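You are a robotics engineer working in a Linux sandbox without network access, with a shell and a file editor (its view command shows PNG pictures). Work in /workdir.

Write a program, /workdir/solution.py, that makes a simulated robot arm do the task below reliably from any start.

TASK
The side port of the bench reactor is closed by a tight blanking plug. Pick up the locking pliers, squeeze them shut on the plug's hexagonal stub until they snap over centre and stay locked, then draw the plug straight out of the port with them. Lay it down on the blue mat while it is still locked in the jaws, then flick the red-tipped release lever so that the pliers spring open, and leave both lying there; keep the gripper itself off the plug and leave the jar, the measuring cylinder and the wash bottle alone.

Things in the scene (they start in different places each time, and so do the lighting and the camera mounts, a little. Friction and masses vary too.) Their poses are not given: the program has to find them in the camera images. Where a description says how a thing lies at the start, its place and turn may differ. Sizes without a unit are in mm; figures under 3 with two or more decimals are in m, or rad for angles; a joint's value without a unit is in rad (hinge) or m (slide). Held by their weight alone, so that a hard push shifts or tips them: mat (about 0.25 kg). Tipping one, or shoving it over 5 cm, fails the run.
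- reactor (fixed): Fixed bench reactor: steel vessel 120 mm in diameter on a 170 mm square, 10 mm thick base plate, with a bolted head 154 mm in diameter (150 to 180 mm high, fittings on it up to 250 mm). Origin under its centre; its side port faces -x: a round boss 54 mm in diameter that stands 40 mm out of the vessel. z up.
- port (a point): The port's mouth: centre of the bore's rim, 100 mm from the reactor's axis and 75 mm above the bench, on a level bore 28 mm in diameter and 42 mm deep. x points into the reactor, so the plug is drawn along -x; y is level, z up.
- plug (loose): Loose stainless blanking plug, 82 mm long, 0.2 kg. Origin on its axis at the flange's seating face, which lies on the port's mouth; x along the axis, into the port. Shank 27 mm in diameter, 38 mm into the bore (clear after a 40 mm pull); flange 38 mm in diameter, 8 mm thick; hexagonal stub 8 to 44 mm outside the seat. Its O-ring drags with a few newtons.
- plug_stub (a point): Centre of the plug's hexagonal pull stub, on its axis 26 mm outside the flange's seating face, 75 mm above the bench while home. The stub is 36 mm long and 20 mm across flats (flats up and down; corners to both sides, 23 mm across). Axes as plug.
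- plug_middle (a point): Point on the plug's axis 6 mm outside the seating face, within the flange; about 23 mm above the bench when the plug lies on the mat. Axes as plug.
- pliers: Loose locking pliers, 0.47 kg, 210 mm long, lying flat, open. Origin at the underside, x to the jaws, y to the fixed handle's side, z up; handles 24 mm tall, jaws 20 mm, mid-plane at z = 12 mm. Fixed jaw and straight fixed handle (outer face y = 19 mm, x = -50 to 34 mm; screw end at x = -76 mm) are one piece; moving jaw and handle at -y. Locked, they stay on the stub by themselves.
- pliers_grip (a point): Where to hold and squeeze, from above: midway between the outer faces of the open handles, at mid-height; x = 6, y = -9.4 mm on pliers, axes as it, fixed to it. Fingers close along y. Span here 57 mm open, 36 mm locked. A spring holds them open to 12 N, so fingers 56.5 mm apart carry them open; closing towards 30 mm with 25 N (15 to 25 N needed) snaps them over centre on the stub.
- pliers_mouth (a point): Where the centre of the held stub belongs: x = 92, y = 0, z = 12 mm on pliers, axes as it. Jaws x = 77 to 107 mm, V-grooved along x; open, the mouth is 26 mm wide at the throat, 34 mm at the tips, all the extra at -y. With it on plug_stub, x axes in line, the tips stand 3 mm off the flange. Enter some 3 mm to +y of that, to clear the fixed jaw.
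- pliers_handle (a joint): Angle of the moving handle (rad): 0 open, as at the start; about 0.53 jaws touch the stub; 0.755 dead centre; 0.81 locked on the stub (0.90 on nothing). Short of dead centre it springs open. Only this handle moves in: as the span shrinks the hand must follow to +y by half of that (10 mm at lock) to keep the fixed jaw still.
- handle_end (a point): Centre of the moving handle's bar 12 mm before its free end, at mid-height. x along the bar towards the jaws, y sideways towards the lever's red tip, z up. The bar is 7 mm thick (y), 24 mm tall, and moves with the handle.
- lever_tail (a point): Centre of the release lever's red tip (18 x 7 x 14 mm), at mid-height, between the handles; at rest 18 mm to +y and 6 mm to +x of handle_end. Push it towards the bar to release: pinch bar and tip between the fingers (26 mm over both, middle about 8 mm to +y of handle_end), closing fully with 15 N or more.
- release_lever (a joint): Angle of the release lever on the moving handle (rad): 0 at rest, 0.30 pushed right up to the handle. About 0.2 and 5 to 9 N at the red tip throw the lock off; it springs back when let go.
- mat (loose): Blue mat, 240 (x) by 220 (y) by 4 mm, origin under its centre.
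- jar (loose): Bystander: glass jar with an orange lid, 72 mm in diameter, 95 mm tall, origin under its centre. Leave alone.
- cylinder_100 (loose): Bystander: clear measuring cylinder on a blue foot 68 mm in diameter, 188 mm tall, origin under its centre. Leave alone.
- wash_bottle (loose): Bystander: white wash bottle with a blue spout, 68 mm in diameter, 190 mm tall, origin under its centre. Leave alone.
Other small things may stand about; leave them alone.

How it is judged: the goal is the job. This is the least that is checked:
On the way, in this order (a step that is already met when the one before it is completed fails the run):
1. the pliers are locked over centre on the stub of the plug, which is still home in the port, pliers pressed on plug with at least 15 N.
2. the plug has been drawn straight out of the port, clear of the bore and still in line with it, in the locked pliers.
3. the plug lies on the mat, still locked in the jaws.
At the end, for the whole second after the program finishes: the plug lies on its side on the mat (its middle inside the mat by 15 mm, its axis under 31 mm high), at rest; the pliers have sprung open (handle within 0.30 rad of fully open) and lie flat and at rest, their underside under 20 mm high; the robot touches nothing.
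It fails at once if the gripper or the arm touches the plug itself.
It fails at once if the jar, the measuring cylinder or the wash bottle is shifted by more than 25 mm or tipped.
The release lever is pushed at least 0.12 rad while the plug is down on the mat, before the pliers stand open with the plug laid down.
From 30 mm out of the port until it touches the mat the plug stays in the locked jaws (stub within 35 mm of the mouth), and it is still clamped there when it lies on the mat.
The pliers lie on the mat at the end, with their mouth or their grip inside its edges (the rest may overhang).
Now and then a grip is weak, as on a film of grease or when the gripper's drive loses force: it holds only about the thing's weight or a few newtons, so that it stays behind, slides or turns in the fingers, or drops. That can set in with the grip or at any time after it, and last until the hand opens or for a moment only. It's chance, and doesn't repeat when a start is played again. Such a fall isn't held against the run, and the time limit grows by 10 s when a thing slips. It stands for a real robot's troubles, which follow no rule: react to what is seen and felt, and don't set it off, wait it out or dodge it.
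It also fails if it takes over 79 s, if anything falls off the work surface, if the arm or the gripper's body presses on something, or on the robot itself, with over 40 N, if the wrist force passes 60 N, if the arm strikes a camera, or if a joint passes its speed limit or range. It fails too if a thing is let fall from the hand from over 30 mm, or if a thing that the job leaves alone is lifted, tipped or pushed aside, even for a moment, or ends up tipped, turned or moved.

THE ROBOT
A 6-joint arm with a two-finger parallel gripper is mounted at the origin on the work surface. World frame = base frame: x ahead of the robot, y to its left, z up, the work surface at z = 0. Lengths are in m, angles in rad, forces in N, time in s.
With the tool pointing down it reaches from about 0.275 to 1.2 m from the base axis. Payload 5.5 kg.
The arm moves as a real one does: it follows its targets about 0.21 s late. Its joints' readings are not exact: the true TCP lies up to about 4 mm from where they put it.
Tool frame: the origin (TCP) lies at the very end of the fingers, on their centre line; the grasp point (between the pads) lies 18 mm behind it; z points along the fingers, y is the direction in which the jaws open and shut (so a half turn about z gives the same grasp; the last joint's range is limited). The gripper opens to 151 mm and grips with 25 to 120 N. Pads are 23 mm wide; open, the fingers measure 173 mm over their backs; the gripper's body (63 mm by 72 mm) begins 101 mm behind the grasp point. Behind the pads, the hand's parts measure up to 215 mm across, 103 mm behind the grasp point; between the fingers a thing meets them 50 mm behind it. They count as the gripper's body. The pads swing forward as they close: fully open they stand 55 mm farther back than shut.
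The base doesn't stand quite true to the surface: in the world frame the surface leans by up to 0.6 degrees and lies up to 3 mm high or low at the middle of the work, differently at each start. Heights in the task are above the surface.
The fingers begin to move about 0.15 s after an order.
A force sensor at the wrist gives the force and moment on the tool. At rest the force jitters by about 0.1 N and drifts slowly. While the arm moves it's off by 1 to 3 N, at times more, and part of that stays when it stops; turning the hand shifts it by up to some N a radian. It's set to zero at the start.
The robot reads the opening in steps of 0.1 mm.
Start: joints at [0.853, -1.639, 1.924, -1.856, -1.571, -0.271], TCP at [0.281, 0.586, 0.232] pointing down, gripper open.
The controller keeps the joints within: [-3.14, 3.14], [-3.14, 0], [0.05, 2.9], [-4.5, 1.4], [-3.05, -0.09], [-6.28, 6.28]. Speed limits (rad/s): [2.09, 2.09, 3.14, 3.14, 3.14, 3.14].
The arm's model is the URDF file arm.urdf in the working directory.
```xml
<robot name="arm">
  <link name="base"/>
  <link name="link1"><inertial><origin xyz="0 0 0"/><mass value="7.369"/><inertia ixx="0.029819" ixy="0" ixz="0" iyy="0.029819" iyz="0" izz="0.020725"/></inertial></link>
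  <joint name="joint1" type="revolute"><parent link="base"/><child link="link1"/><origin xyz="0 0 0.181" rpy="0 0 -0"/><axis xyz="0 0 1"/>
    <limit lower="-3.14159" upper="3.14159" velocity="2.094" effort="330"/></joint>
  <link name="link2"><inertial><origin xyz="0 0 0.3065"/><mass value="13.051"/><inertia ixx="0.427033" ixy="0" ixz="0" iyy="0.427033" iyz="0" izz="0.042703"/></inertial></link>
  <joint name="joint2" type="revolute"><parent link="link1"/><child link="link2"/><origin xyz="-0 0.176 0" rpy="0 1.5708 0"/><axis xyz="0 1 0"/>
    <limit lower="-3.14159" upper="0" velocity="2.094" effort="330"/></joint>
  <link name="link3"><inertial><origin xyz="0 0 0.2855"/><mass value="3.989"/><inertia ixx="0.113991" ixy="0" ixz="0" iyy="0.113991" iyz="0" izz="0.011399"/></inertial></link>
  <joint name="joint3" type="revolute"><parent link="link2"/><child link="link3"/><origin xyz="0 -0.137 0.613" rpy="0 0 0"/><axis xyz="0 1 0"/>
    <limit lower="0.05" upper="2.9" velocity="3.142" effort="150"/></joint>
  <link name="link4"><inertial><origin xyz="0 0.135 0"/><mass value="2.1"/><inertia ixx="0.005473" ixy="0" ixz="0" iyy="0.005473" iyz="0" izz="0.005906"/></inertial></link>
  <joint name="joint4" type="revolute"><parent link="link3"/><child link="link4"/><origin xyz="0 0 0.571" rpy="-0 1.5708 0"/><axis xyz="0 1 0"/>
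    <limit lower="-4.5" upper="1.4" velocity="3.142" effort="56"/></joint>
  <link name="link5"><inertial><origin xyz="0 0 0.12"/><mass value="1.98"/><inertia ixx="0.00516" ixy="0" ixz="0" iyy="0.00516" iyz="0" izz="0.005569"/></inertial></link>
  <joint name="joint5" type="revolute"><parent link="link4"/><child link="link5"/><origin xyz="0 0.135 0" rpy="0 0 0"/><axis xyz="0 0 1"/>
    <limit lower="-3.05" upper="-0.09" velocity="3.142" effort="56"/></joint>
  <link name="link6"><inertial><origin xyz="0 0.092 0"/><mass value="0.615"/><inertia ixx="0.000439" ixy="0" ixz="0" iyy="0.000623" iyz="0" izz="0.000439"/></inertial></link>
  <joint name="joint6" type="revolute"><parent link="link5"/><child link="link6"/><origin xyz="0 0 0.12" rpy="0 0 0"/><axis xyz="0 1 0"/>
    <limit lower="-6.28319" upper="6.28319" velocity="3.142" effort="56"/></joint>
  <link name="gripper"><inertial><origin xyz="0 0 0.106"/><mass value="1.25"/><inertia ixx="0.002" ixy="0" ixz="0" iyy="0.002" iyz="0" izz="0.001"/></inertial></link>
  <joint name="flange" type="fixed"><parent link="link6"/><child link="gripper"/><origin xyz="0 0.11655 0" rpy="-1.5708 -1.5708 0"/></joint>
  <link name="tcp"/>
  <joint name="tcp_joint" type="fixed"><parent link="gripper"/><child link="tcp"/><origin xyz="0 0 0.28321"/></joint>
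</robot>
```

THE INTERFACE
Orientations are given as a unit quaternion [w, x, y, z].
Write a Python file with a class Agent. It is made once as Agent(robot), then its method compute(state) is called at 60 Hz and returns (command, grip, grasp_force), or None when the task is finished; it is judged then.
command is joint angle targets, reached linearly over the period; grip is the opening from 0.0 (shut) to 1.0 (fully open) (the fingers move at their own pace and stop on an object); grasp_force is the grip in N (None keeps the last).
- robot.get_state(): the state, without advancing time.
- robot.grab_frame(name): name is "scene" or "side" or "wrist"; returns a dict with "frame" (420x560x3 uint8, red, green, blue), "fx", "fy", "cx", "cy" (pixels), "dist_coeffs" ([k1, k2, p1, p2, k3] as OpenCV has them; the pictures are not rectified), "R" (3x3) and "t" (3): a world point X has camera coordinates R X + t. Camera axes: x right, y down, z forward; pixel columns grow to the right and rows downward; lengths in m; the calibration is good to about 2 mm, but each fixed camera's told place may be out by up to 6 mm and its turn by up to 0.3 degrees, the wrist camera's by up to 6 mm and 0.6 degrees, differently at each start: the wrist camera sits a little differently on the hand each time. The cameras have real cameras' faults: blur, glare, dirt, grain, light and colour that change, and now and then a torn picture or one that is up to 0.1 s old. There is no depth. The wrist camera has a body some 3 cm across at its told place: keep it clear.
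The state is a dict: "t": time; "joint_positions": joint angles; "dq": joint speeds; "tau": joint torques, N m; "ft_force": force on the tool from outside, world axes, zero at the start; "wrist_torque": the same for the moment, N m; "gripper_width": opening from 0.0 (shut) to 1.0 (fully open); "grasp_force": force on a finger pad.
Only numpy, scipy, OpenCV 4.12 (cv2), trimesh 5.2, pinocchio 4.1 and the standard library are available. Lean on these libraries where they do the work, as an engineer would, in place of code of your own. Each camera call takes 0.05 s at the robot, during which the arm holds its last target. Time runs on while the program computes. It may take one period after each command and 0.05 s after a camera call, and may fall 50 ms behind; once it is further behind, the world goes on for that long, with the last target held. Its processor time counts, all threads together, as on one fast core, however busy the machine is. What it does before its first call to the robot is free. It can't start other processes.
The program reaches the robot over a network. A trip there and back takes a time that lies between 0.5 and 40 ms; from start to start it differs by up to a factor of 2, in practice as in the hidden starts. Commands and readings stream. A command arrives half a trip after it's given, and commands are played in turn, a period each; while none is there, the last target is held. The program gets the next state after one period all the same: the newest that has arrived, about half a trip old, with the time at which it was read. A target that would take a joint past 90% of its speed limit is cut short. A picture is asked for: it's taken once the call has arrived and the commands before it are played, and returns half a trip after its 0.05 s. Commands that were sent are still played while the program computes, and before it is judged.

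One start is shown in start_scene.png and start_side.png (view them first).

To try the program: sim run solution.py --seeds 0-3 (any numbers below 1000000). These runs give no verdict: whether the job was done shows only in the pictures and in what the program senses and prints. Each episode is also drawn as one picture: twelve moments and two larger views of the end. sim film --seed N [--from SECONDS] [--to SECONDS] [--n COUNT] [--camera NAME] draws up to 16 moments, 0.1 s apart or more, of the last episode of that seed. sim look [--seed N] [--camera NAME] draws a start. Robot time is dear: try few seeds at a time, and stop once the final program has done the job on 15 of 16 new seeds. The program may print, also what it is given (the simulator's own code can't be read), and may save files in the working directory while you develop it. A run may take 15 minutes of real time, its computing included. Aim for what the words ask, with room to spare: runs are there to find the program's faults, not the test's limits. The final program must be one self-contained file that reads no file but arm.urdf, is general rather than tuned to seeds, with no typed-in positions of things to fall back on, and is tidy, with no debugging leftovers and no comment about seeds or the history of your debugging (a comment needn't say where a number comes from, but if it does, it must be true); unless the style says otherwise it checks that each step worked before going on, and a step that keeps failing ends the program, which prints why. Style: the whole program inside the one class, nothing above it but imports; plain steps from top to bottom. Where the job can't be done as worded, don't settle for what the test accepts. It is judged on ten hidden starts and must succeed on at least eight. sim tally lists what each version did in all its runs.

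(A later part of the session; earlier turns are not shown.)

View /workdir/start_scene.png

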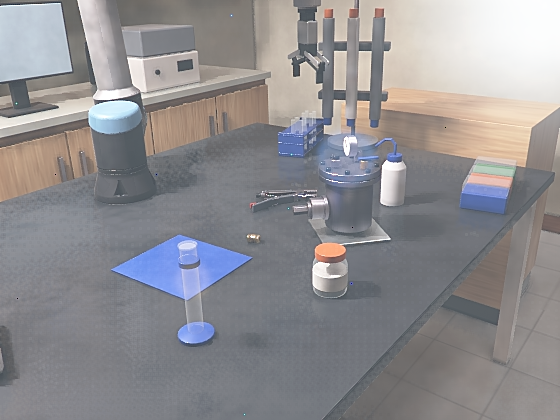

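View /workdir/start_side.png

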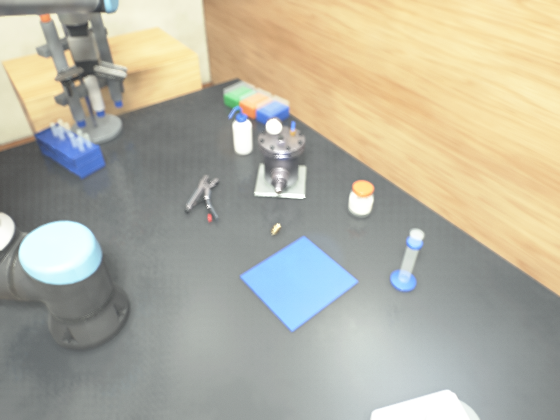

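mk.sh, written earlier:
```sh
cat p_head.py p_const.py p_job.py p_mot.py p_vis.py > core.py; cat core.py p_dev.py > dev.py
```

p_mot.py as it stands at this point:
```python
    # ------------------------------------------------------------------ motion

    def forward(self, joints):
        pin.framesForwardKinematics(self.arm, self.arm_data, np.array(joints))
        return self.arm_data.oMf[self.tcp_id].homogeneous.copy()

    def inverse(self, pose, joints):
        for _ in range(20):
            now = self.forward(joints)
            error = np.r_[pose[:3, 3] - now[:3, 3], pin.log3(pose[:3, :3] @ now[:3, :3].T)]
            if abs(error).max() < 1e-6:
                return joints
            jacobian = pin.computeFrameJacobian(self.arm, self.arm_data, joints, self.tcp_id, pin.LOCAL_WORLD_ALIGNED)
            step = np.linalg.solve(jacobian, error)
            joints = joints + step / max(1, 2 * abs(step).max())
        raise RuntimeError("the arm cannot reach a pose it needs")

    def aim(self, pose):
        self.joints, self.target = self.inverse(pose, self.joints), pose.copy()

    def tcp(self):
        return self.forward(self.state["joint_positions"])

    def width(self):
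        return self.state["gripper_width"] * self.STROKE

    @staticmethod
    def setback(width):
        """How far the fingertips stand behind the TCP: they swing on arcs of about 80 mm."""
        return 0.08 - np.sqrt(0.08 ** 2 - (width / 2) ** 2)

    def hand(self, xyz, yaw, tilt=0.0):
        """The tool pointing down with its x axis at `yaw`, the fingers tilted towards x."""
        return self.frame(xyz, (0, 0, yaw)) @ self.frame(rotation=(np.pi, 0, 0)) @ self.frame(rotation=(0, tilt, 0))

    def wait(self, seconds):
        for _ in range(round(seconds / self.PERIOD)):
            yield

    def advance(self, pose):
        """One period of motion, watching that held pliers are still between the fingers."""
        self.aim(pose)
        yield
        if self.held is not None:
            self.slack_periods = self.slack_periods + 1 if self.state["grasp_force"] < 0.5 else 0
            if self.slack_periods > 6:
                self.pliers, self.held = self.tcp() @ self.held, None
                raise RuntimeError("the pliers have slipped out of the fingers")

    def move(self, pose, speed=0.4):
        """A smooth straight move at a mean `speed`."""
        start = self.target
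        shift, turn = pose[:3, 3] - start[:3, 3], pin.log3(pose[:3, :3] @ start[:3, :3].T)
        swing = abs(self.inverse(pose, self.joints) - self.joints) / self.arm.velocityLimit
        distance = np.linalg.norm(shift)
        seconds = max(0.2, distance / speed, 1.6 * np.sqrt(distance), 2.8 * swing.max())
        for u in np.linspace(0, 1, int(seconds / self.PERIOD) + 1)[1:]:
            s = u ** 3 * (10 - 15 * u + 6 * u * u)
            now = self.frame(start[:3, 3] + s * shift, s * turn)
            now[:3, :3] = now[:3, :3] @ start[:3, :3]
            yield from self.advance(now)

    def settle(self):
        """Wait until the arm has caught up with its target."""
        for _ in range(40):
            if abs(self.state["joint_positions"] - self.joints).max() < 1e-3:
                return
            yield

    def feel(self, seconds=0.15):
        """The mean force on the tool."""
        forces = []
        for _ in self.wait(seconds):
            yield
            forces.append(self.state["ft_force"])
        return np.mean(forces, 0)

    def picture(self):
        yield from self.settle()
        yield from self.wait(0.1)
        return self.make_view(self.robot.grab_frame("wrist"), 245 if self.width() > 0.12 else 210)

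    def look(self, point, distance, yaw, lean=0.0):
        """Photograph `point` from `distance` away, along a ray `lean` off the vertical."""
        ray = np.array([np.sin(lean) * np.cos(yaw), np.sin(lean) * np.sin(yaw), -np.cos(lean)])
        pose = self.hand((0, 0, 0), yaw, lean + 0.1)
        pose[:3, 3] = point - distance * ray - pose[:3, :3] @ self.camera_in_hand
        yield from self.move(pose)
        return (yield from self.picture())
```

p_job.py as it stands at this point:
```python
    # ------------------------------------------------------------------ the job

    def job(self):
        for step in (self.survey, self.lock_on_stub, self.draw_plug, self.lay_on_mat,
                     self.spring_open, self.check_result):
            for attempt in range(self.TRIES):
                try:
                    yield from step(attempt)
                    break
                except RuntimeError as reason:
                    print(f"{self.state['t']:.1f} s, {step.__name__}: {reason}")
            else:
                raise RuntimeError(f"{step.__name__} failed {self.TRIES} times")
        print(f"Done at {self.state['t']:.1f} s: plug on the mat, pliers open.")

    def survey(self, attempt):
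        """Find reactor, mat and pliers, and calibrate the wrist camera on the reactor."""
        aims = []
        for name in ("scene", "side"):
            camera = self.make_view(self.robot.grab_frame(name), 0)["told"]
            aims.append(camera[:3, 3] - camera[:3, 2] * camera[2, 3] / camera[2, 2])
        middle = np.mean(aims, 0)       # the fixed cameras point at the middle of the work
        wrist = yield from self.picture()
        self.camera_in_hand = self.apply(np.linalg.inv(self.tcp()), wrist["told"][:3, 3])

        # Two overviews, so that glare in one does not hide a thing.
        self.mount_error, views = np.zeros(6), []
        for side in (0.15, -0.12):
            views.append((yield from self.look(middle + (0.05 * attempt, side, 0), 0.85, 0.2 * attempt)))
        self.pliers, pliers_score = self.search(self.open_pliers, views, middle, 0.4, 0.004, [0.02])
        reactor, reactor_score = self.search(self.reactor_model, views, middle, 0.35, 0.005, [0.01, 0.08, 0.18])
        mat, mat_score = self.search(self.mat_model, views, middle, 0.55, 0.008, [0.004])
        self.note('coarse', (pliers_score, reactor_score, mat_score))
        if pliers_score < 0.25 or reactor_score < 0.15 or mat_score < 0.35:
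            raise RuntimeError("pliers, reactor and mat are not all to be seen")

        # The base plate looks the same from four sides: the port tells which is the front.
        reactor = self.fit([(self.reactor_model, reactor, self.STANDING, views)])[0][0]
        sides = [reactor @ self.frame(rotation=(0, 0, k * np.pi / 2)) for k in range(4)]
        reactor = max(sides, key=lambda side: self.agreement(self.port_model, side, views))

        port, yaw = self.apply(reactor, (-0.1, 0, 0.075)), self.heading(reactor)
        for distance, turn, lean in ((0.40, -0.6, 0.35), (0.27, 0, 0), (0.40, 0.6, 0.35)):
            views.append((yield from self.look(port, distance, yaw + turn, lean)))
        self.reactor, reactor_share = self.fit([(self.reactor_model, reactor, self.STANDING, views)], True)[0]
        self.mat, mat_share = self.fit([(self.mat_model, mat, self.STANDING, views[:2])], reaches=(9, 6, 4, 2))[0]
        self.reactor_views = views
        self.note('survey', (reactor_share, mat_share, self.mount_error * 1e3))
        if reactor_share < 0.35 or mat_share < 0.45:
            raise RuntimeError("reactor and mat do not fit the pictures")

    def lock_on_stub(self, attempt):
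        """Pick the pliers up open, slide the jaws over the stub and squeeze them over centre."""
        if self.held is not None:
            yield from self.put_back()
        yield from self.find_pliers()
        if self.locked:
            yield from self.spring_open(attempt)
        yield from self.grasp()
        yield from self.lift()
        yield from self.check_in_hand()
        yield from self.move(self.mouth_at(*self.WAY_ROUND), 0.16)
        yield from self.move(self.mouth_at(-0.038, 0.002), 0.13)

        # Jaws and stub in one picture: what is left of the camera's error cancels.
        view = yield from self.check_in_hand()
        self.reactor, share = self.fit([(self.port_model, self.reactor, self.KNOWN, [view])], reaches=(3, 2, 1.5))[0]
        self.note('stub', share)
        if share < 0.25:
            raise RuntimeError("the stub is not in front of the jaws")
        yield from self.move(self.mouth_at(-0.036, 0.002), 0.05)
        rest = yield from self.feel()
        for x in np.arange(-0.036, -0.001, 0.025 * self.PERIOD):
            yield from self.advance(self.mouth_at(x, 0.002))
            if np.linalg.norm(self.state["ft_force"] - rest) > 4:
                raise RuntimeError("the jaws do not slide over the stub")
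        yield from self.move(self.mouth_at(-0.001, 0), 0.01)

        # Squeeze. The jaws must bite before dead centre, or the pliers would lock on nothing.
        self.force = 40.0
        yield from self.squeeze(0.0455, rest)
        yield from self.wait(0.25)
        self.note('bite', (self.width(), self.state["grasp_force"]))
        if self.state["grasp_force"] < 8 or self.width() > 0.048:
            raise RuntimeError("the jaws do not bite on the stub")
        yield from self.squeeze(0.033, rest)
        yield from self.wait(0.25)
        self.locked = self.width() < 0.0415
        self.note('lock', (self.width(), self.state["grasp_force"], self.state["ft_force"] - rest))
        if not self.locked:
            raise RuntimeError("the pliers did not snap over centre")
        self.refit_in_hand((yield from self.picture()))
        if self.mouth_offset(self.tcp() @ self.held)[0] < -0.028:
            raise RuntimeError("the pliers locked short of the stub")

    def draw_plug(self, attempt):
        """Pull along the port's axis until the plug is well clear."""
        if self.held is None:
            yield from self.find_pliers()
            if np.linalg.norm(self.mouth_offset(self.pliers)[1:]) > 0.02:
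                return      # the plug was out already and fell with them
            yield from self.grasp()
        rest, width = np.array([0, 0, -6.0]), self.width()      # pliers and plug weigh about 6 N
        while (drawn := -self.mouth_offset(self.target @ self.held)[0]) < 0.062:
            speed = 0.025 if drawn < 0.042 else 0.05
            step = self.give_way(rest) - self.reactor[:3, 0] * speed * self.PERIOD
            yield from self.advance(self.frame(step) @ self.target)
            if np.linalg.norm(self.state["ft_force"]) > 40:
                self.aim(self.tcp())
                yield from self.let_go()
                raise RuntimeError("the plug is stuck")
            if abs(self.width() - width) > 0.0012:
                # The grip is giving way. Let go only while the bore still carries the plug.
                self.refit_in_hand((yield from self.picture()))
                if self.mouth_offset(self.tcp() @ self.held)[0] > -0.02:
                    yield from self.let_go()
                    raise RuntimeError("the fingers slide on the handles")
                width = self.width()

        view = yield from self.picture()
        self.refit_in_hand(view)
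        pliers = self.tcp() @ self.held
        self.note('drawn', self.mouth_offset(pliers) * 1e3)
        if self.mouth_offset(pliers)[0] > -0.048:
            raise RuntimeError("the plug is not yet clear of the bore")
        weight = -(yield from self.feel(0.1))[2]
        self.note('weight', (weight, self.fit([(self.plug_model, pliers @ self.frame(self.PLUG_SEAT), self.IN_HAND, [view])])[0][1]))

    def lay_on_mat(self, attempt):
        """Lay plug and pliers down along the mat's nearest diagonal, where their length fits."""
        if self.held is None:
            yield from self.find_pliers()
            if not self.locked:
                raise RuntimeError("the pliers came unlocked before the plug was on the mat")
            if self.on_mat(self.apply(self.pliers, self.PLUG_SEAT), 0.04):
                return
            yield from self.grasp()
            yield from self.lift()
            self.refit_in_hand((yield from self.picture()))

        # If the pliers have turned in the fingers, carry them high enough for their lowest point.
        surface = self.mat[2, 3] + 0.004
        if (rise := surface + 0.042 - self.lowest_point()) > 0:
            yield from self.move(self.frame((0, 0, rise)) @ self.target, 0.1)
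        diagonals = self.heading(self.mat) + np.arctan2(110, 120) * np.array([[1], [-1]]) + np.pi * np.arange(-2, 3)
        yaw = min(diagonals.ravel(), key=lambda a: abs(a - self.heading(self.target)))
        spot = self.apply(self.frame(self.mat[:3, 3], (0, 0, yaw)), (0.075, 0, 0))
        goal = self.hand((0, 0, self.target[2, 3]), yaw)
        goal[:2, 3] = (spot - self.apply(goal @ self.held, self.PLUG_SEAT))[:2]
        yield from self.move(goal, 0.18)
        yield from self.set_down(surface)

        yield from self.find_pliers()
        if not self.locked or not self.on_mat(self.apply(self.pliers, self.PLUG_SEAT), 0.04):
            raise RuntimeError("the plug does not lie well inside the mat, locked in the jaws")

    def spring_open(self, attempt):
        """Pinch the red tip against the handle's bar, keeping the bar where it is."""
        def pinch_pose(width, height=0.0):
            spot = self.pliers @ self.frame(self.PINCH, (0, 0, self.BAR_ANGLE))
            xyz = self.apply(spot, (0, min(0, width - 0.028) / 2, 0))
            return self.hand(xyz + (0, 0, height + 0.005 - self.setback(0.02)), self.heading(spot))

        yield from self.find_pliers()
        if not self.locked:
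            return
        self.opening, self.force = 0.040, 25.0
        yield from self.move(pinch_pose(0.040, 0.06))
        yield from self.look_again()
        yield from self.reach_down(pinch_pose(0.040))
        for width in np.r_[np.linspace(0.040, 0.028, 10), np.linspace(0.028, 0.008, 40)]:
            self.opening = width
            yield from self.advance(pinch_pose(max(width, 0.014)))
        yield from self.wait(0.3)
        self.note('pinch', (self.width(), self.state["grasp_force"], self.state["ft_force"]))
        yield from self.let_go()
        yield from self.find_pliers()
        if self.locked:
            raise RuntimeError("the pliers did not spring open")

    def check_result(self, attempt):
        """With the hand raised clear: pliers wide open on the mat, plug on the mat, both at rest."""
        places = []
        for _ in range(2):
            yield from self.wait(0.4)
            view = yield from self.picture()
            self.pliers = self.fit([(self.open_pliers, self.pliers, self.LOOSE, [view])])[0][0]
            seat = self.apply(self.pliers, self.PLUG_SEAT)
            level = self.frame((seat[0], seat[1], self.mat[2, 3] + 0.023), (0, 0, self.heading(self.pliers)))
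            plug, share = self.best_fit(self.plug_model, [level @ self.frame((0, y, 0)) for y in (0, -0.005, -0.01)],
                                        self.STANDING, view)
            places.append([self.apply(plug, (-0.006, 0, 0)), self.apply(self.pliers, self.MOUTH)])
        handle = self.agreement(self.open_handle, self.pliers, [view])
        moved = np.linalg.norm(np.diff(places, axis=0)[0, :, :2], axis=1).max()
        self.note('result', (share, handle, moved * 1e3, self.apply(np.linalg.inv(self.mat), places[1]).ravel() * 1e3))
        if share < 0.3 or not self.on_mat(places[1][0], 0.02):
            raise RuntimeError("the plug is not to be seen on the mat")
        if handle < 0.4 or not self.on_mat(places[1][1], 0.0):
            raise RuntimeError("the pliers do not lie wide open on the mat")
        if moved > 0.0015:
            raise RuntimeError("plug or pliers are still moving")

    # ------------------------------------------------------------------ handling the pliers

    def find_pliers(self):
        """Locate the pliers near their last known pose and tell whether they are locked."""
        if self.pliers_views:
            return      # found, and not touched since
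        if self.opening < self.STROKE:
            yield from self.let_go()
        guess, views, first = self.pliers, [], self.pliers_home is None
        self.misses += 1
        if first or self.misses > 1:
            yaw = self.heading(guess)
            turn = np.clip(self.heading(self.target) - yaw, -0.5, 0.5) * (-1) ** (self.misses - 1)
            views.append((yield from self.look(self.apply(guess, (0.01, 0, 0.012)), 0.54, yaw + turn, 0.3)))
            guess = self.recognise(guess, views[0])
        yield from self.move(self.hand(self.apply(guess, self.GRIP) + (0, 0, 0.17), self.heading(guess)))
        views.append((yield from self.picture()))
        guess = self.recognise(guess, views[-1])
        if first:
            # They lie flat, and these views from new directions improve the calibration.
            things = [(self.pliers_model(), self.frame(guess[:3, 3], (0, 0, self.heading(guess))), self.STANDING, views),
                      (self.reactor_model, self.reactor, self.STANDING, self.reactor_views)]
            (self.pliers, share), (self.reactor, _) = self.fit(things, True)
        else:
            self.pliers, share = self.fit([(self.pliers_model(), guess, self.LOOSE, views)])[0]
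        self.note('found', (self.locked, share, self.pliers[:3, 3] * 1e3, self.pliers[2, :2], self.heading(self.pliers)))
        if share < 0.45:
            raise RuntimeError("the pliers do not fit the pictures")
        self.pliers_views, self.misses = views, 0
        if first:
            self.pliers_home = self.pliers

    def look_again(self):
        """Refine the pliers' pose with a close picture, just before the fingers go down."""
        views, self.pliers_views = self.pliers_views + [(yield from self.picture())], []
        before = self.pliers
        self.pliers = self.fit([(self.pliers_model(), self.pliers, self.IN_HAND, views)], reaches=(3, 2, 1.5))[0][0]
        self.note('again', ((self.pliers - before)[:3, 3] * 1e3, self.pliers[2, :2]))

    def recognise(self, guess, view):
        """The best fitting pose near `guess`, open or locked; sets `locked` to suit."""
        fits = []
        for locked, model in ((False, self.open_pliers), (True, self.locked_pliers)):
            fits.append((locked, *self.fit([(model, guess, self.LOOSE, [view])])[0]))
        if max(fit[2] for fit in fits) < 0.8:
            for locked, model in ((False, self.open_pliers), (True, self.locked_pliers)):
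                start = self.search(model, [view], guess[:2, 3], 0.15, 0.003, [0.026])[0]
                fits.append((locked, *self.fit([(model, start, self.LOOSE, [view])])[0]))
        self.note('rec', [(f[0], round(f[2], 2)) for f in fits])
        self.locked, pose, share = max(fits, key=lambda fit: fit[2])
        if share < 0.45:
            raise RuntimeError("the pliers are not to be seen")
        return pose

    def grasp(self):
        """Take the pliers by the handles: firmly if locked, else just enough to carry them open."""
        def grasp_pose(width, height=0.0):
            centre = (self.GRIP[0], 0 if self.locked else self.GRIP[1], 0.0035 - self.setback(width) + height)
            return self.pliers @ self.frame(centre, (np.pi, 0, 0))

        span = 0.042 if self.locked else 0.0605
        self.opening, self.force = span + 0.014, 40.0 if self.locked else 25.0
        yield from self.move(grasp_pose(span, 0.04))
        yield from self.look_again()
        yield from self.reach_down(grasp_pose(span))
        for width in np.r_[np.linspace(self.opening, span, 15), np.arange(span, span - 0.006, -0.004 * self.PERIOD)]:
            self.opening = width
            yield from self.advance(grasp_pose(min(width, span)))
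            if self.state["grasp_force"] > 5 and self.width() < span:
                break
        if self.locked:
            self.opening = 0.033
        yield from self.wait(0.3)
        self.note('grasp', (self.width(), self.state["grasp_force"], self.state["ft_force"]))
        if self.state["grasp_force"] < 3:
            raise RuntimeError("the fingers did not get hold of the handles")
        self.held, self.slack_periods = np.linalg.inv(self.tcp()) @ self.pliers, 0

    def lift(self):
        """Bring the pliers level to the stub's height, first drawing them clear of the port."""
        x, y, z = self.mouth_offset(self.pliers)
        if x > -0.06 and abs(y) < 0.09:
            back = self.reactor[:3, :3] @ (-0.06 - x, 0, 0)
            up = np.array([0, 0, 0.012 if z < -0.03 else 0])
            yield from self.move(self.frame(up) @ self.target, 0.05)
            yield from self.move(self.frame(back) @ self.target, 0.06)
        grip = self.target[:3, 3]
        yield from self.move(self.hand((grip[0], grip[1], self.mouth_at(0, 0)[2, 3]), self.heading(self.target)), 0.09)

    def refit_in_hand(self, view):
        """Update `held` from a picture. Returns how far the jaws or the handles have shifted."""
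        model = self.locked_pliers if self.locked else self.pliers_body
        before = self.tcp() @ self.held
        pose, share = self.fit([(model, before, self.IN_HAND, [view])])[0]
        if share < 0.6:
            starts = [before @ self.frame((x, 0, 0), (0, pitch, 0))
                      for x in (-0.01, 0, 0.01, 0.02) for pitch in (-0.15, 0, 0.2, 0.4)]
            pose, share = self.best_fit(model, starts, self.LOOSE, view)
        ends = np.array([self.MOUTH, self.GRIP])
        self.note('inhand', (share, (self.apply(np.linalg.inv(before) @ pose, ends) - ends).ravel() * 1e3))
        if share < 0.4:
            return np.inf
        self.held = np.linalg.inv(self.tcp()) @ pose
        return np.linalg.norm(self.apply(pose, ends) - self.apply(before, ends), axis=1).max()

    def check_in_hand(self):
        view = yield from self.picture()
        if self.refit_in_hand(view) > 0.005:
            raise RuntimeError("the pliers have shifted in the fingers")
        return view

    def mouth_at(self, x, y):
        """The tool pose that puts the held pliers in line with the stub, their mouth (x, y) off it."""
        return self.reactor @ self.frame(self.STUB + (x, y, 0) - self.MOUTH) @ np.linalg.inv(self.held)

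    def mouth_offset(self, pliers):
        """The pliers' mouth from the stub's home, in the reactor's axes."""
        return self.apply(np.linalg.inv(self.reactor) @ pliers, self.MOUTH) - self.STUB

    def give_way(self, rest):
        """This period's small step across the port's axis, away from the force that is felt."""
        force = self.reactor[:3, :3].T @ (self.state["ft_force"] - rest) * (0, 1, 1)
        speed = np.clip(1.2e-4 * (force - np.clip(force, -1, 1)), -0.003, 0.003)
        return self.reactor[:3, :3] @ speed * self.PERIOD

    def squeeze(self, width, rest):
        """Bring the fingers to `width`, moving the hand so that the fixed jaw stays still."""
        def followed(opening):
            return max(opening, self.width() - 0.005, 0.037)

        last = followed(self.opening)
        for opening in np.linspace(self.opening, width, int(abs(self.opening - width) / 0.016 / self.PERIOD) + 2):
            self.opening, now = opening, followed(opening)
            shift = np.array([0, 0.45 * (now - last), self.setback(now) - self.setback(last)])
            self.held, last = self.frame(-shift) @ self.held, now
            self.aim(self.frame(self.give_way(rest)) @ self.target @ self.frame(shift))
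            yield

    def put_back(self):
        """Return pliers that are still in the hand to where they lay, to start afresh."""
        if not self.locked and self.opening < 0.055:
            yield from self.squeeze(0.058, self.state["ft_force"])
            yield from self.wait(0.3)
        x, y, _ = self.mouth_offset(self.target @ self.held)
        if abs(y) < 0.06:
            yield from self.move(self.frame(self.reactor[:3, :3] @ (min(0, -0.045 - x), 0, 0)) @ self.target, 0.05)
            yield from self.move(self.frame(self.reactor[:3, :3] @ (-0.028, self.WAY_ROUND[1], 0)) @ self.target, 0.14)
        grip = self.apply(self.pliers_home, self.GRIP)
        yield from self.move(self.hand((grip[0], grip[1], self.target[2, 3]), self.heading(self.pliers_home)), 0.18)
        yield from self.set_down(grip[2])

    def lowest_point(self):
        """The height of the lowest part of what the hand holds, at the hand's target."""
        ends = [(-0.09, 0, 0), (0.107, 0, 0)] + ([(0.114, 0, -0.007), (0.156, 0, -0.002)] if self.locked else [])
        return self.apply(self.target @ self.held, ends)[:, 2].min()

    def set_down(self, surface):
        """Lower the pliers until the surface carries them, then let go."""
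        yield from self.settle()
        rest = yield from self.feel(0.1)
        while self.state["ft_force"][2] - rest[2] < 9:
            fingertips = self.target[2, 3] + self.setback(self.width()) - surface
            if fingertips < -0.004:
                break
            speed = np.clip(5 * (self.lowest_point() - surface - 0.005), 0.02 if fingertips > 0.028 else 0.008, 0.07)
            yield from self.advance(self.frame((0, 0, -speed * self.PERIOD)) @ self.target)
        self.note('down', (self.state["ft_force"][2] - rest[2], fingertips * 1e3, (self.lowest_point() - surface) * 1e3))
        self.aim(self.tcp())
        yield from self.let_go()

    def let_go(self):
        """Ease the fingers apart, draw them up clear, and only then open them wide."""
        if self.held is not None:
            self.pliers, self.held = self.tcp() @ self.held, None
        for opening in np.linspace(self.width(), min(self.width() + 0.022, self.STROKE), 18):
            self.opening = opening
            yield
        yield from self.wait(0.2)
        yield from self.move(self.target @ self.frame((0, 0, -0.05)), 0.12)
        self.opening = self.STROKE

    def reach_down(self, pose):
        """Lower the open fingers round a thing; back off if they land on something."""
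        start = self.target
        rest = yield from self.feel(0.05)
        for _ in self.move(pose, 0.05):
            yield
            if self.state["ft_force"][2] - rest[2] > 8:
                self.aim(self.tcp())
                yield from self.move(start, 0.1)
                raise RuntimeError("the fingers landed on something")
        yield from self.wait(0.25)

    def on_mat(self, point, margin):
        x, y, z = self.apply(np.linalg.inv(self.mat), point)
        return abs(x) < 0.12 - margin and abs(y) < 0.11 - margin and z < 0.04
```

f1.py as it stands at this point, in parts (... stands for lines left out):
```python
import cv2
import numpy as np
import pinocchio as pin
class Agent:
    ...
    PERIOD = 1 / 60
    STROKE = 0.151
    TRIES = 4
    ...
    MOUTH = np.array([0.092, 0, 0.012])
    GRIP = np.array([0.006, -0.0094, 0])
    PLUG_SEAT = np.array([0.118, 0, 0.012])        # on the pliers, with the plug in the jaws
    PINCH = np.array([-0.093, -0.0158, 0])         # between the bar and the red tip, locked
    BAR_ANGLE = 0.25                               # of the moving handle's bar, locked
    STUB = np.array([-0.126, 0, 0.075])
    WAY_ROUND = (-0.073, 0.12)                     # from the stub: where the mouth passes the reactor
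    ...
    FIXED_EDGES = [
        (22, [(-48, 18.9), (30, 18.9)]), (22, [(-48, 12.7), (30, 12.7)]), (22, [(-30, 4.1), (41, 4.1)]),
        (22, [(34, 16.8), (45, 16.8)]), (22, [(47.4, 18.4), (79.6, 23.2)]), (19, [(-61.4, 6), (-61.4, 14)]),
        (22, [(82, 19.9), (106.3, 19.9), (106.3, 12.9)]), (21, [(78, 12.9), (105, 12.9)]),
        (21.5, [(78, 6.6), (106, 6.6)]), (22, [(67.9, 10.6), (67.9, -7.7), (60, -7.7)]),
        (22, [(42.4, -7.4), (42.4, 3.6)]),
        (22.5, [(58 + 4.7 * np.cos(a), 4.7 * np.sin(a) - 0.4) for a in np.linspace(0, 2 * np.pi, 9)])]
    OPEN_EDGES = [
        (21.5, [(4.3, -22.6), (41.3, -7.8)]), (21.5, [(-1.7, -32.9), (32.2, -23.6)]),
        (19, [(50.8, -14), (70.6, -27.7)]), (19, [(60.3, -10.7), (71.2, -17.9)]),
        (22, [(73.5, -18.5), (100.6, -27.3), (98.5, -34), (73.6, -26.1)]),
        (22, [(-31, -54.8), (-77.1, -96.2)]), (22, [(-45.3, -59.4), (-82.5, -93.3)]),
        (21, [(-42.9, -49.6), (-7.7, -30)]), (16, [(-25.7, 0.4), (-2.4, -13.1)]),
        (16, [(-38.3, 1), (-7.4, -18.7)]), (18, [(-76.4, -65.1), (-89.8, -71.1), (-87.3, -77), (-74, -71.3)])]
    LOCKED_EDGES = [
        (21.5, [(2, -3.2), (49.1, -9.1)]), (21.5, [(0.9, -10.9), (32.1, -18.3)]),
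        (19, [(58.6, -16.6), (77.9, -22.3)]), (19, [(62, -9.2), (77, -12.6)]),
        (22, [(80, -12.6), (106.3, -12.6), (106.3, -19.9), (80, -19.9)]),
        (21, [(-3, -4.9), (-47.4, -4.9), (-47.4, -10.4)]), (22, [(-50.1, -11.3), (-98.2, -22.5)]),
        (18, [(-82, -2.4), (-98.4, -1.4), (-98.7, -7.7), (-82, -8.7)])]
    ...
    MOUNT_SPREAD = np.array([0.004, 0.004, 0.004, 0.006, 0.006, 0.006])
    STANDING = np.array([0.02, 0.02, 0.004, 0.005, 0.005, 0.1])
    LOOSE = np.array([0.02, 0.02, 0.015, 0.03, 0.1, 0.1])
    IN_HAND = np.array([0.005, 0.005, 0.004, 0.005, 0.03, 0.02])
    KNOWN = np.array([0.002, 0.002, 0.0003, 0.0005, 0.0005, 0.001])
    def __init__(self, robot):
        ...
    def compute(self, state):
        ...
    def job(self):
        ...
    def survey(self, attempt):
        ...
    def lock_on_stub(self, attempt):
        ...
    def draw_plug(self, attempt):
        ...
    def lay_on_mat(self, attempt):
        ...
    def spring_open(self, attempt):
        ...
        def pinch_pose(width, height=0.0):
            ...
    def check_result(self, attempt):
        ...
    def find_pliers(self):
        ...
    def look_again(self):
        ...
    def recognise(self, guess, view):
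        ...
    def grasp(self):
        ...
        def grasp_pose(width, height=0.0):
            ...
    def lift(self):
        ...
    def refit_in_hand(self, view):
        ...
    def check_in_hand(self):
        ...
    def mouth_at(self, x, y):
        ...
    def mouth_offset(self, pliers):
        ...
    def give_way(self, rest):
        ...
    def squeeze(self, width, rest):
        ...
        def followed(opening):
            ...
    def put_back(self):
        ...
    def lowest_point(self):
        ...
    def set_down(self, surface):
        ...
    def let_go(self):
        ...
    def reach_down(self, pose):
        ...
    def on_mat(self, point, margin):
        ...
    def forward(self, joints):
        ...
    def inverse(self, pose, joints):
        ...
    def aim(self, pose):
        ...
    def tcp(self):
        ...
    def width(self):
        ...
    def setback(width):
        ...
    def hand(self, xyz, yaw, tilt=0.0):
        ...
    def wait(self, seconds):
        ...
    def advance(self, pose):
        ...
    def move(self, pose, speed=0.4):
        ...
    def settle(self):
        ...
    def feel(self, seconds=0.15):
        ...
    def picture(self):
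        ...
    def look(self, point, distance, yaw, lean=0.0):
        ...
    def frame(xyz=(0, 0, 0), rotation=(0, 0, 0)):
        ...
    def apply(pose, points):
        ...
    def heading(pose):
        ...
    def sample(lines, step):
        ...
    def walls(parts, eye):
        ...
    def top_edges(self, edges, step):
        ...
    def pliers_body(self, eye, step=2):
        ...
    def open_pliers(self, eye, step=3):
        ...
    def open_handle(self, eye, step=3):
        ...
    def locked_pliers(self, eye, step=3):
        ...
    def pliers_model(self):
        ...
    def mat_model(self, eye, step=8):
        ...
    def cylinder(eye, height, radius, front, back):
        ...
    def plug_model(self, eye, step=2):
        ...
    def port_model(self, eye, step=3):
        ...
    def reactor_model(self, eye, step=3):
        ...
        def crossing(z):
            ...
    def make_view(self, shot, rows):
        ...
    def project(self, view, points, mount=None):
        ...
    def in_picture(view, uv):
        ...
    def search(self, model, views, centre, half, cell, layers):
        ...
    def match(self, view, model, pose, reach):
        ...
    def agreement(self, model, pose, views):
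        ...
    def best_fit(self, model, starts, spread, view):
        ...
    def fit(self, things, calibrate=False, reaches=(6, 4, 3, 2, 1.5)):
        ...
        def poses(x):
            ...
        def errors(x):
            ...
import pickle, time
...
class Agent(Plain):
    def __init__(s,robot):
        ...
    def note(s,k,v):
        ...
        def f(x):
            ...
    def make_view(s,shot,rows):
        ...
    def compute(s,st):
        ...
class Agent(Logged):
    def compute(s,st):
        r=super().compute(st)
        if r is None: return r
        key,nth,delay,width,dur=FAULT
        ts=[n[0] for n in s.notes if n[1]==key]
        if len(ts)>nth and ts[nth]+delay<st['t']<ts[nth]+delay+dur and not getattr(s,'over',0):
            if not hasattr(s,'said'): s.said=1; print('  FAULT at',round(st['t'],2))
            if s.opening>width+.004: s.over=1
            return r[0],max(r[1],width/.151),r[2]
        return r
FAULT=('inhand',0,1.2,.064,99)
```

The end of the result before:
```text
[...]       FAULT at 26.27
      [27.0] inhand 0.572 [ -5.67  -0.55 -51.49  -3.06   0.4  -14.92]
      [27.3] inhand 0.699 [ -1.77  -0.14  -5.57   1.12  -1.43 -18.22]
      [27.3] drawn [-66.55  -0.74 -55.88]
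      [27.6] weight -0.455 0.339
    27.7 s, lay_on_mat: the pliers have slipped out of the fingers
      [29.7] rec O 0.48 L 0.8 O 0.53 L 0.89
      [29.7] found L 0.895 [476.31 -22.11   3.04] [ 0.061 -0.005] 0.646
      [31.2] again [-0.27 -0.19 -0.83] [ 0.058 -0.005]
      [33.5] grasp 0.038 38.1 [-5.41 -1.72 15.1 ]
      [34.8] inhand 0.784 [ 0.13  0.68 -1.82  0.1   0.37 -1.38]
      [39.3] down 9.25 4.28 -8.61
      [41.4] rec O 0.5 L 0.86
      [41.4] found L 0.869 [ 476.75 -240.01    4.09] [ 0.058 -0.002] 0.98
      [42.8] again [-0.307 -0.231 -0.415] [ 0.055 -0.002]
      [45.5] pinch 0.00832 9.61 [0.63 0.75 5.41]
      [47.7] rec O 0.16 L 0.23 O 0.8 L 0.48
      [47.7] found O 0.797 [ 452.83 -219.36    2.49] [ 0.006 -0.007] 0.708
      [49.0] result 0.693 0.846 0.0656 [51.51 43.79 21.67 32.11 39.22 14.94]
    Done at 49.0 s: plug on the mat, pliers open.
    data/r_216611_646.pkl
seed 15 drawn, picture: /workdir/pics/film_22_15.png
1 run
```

```bash
cd /workdir; sim film --seed 11 --from 17.8 --to 21 --n 9 --camera wrist;  sim film --seed 12 --from 21 --to 26 --n 9 --camera scene
```

View /workdir/pics/film_18_11.png

```text
picture: /workdir/pics/part_2_11.png
picture: /workdir/pics/part_3_12.png
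```

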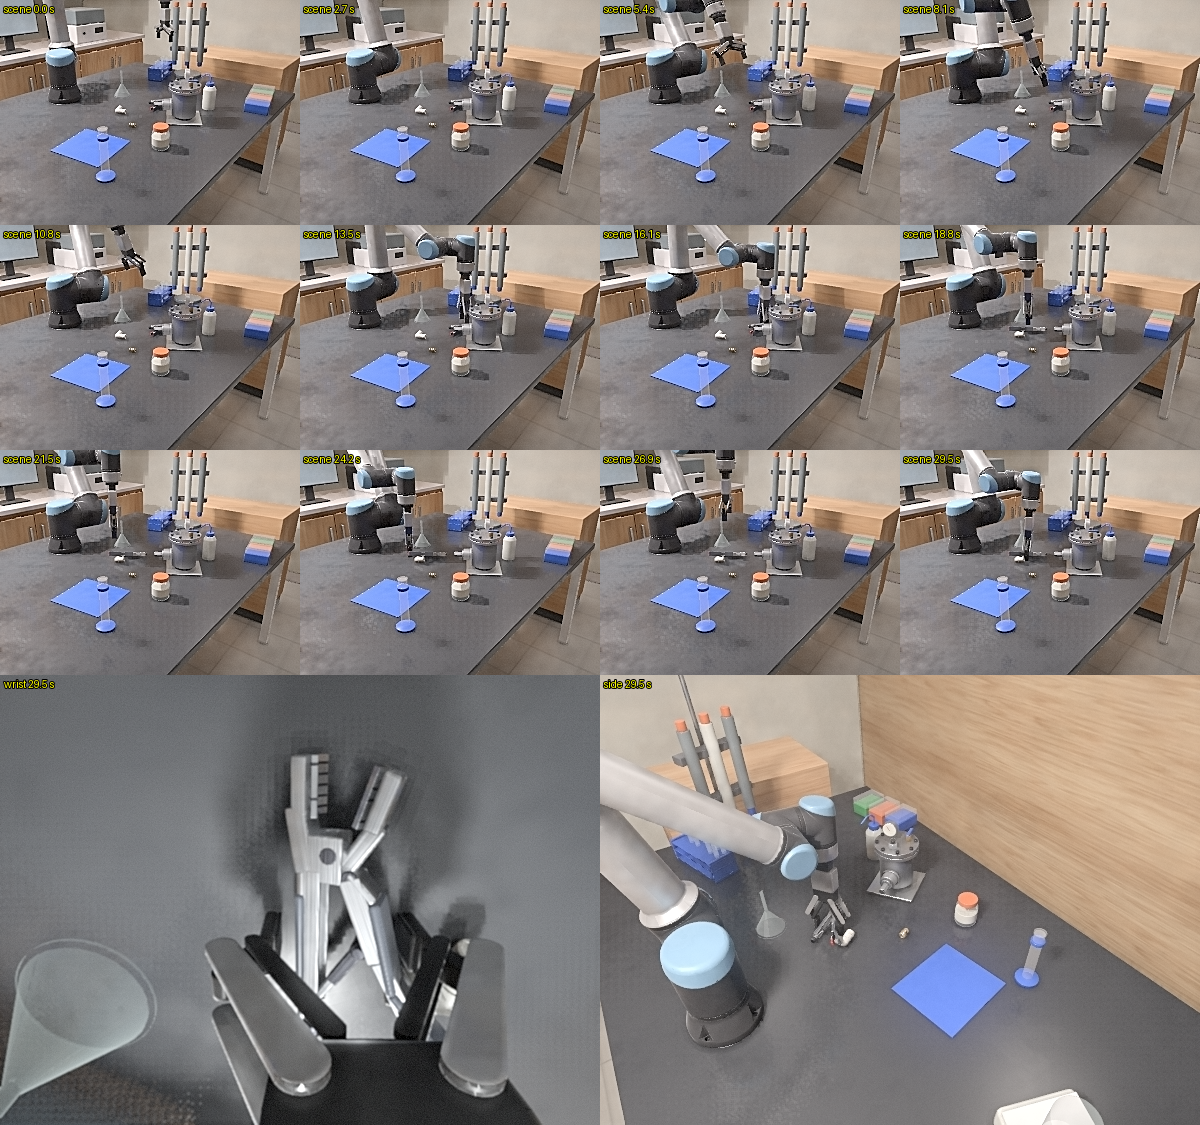

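```bash
cd /workdir; python3 - <<'E'
def rep(a,b):
    global j
    assert j.count(a)==1,(j.count(a),a)
    j=j.replace(a,b)
def block(a,b,new):
    global j
    i=j.index(a); k=j.index(b,i); j=j[:i]+new+j[k:]
j=open('p_job.py').read()
block('''        if self.held is not None:
            yield from self.put_back()''','        yield from self.grasp()','''        if self.held is not None and self.state["grasp_force"] > 1:
            yield from self.put_back()
        yield from self.find_pliers()
        if self.locked and np.linalg.norm(self.mouth_offset(self.pliers)) < 0.025:
            return      # they left the fingers as they snapped shut, and hang on the stub
        if self.locked:
            yield from self.spring_open(attempt)
''')
rep("self.locked = self.width() < 0.0415","self.locked = self.width() < 0.044")
rep('''            yield from self.grasp()
        rest, width''','''            yield from self.grasp()
            yield from self.move(self.mouth_at(self.mouth_offset(self.pliers)[0], 0), 0.015)    # take out the sag
        rest, width''')
block("        weight = -(yield","    def lay_on_mat",'''        weight = -(yield from self.feel(0.1))[2]
        seen = self.fit([(self.plug_model, pliers @ self.frame(self.PLUG_SEAT), self.IN_HAND, [view])])[0][1]
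        self.note('weight', (weight, seen))
        if seen < 0.25 and 3.5 < weight < 5.7:
            raise RuntimeError("the pliers came away without the plug")

''')
rep('''            return self.hand(xyz + (0, 0, height + 0.005 - self.setback(0.02)), self.heading(spot))
''','''            pose = self.hand(xyz + (0, 0, height + 0.005 - self.setback(0.02)), self.heading(spot))
            return self.above_bench(pose, 0.02, 0.006)
''')
rep("self.STANDING, view)\n            places","self.STANDING, [view])\n            places")
rep("self.best_fit(model, starts, self.LOOSE, view)","self.best_fit(model, starts, self.LOOSE, [view])")
block('''        guess, views, first = self.pliers''','''        if first:
            # They lie''','''        guess, views, first = self.pliers, [], self.pliers_home is None
        self.doubt += 1
        if first or self.doubt > 1:
            yaw = self.heading(guess)
            turn = np.clip(self.heading(self.target) - yaw, -0.5, 0.5) if first else 0.4 * (-1) ** self.doubt
            views.append((yield from self.look(self.apply(guess, (0.01, 0, 0.012)), 0.54, yaw + turn, 0.3)))
            guess, share = self.recognise(guess, views)
        yield from self.move(self.hand(self.apply(guess, self.GRIP) + (0, 0, 0.17), self.heading(guess)))
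        views.append((yield from self.picture()))
        self.pliers, share = self.recognise(guess, views)
''')
block('''        if first:
            # They lie''','''        self.note('found\'''','''        if first:
            # They lie flat, and these views from new directions improve the calibration.
            flat = self.frame(self.pliers[:3, 3], (0, 0, self.heading(self.pliers)))
            things = [(self.pliers_model(), flat, self.STANDING, views),
                      (self.reactor_model, self.reactor, self.STANDING, self.reactor_views)]
            (self.pliers, share), (self.reactor, _) = self.fit(things, True)
            self.pliers_home = self.pliers
''')
block('''        if share < 0.45:
            raise RuntimeError("the pliers do not fit''','    def look_again','''        self.pliers_views, self.doubt = views, 0

''')
block('    def recognise','    def grasp','''    def recognise(self, guess, views):
        """The pliers' pose near `guess`, however they have fallen; sets `locked` to suit."""
        def verdict(locked, starts):
            whole, moving = (self.locked_pliers, self.locked_handle) if locked else (self.open_pliers, self.open_handle)
            pose, share = self.best_fit(whole, starts, self.LOOSE, views)
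            return min(share, self.agreement(moving, pose, views)), locked, pose

        verdicts = [verdict(locked, [guess]) for locked in (False, True)]
        if max(v[0] for v in verdicts) < 0.7:
            for locked, model in ((False, self.open_pliers), (True, self.locked_pliers)):
                level = self.search(model, views[-1:], guess[:2, 3], 0.15, 0.003, [0.028])[0]
                verdicts.append(verdict(locked, [level]))
                if verdicts[-1][0] < 0.7:
                    tilts = [(roll, pitch, 0) for roll in (-0.35, 0, 0.35) for pitch in (-0.25, 0, 0.25)]
                    verdicts.append(verdict(locked, [level @ self.frame((0, 0, 0.015), tilt) for tilt in tilts]))
                if verdicts[-1][0] >= 0.7:
                    break
        self.note('rec', [(v[1], v[0]) for v in verdicts])
        share, locked, pose = max(verdicts, key=lambda v: v[0])
        if share < 0.42 or pose[2, 3] < self.bench(pose) - 0.015:
            raise RuntimeError("the pliers are not to be seen")
        self.locked = locked
        return pose, share

''')
rep("guess, share = self.recognise(guess, views)","guess, _ = self.recognise(guess, views)")
rep('''            return self.pliers @ self.frame(centre, (np.pi, 0, 0))
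''','''            return self.above_bench(self.pliers @ self.frame(centre, (np.pi, 0, 0)), width, 0.001)
''')
block('''            if self.state["grasp_force"] > 5 and''','''        self.held, self.slack''','''            if self.state["grasp_force"] > 5 and self.width() < span:
                break
        else:
            raise RuntimeError("the fingers did not get hold of the handles")
        if self.locked:
            self.opening = 0.033
        yield from self.wait(0.3)
        self.note('grasp', (self.width(), self.state["grasp_force"], self.state["ft_force"]))
''')
rep('''        if self.held is not None:
            self.pliers, self.held = self.tcp() @ self.held, None
        for opening''','''        if self.held is not None:
            self.pliers, self.held = self.tcp() @ self.held, None
        for opening''')
block('    def reach_down','    def on_mat','''    def reach_down(self, pose):
        """Lower the open fingers round a thing, slowly enough to stop if they land on something."""
        start = pose @ self.frame((0, 0, -0.034))
        yield from self.move(start, 0.1)
        yield from self.wait(0.15)
        rest = yield from self.feel(0.05)
        for height in np.linspace(0.034, 0, round(0.034 / 0.02 / self.PERIOD)):
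            yield from self.advance(pose @ self.frame((0, 0, -height)))
            if self.state["ft_force"][2] - rest[2] > 5:
                self.aim(self.tcp() @ self.frame((0, 0, -0.003)))
                yield from self.move(start, 0.1)
                raise RuntimeError("the fingers landed on something")
        yield from self.wait(0.1)

    def bench(self, pose):
        """The bench's height under `pose`, from the things that stand on it."""
        feet = np.array([thing[:3, 3] for thing in (self.reactor, self.mat, self.pliers_home) if thing is not None])
        return np.average(feet[:, 2], weights=1 / (np.sum((feet[:, :2] - pose[:2, 3]) ** 2, axis=1) + 1e-4))

    def above_bench(self, pose, width, margin):
        """`pose`, drawn back if need be so that the fingertips stay `margin` above the bench."""
        side = width / 2 + 0.018
        tips = self.apply(pose, [(x, y, -self.setback(width)) for x in (-0.012, 0.012) for y in (-side, side)])
        return pose @ self.frame((0, 0, min(0, tips[:, 2].min() - self.bench(pose) - margin)))

''')
open('p_job.py','w').write(j)
j=open('p_vis.py').read()
rep('''spread, view):
        return max((self.fit([(model, start, spread, [view])])[0]''','''spread, views):
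        return max((self.fit([(model, start, spread, views)])[0]''')
rep('''    def locked_pliers''','''    def locked_handle(self, eye, step=3):
        return self.top_edges(self.LOCKED_EDGES, step)

    def locked_pliers''')
open('p_vis.py','w').write(j)
j=open('p_const.py').read()
rep("0.015, 0.03, 0.1, 0.1]","0.015, 0.08, 0.1, 0.1]")
rep("        self.slack_periods = self.misses = 0\n","        self.slack_periods = 0  # periods on end without force on the fingers\n        self.doubt = 0          # falls and failed looks since the pliers were last found\n")
open('p_const.py','w').write(j)
j=open('p_mot.py').read()
rep("                self.pliers, self.held = self.tcp() @ self.held, None\n","                self.pliers, self.held, self.doubt = self.tcp() @ self.held, None, 1\n")
open('p_mot.py','w').write(j)
j=open('p_dev.py').read()
rep('''        print(f"  [{''','''        if k=='rec' and hasattr(s,'said'): pickle.dump((s.log,s.pics,s.notes),open('data/r_fault.pkl','wb'))
        print(f"  [{''')
open('p_dev.py','w').write(j)
E
sh mk.sh
mkf(){ (cat dev.py p_fault.py; echo "FAULT=$2") > $1.py; }
mkf f1 "('inhand',0,1.2,.064,99)"; sim run f1.py --seeds 11
```

```text
seed 11: ran (56.13 s, 1.43 s of it while the program computed)
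  peaks (forces smoothed over 0.04 s; joint_speed as a share of its limit): {'wrist_N': 10.65, 'joint_speed': 0.71}
  printed:
      [3.8] coarse 0.558 0.292 0.674
      [9.2] survey 0.687 0.976 [ 0.13 -2.87 -2.94  3.98 -6.8  -3.62]
      [10.7] rec O 0.855 L 0.295
      [12.4] rec O 0.845 L 0.187
      [12.4] found O 0.914 [490.36 291.38  -2.44] [-0. -0.] 0.96
      [13.9] again [-0.022 -0.099  0.017] [-0.002 -0.   ]
      [17.3] grasp 0.0587 10.2 [ 0.71 -0.77  2.77]
      [18.4] inhand 0.97 [-0.13  1.   -0.24 -0.08  0.63 -0.35]
      FAULT at 19.65
    19.9 s, lock_on_stub: the pliers have slipped out of the fingers
      [22.9] rec O 0.281 L 0.271 O 0.574 O 0.825
      [25.1] rec O 0.852 L 0.298
      [25.1] found O 0.852 [372.22 132.2    4.16] [ 0.    -0.378] 0.61
      [26.5] again [-0.28 -0.16 -0.77] [-0.002 -0.378]
      [29.8] grasp 0.0587 10.7 [-0.65 -0.27  6.86]
      [31.1] inhand 0.72 [0.65 0.79 1.44 0.71 0.46 1.25]
      [32.8] inhand 0.889 [-0.1  -0.2  -0.68 -0.12 -0.23 -0.51]
      [32.8] stub 0.833
      [35.9] bite 0.0459 15.1
      [36.9] lock 0.0365 40.8 [ 0.05 -4.75  3.6 ]
      [37.0] inhand 0.687 [0.07 0.57 0.91 0.17 0.61 0.18]
      [39.7] inhand 0.836 [-0.3   1.53 -4.46 -0.27  0.09 -3.35]
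      [39.7] drawn [-62.75   1.98  -3.87]
      [39.9] weight 6.9 0.735
      [44.2] down 9.6 17.2 -2.89
      [46.3] rec O 0.162 L 0.915
      [46.3] found L 0.915 [ 516.4  -299.99    7.81] [ 0.04  -0.005] 0.937
      [47.6] again [-0.26 -0.3  -1.05] [ 0.038 -0.005]
      [51.1] pinch 0.00832 10.1 [0.14 0.86 6.05]
      [53.3] rec O 0.11 L 0.265 O 0.856
      [53.3] found O 0.856 [ 492.45 -276.94    2.8 ] [-0.012 -0.009] 0.653
      [54.6] result 0.806 0.87 0.106 [50.64 44.78 21.98 31.45 39.73 13.14]
    Done at 54.6 s: plug on the mat, pliers open.
    data/r_216873_274.pkl
seed 11 drawn, picture: /workdir/pics/film_23_11.png
1 run
```

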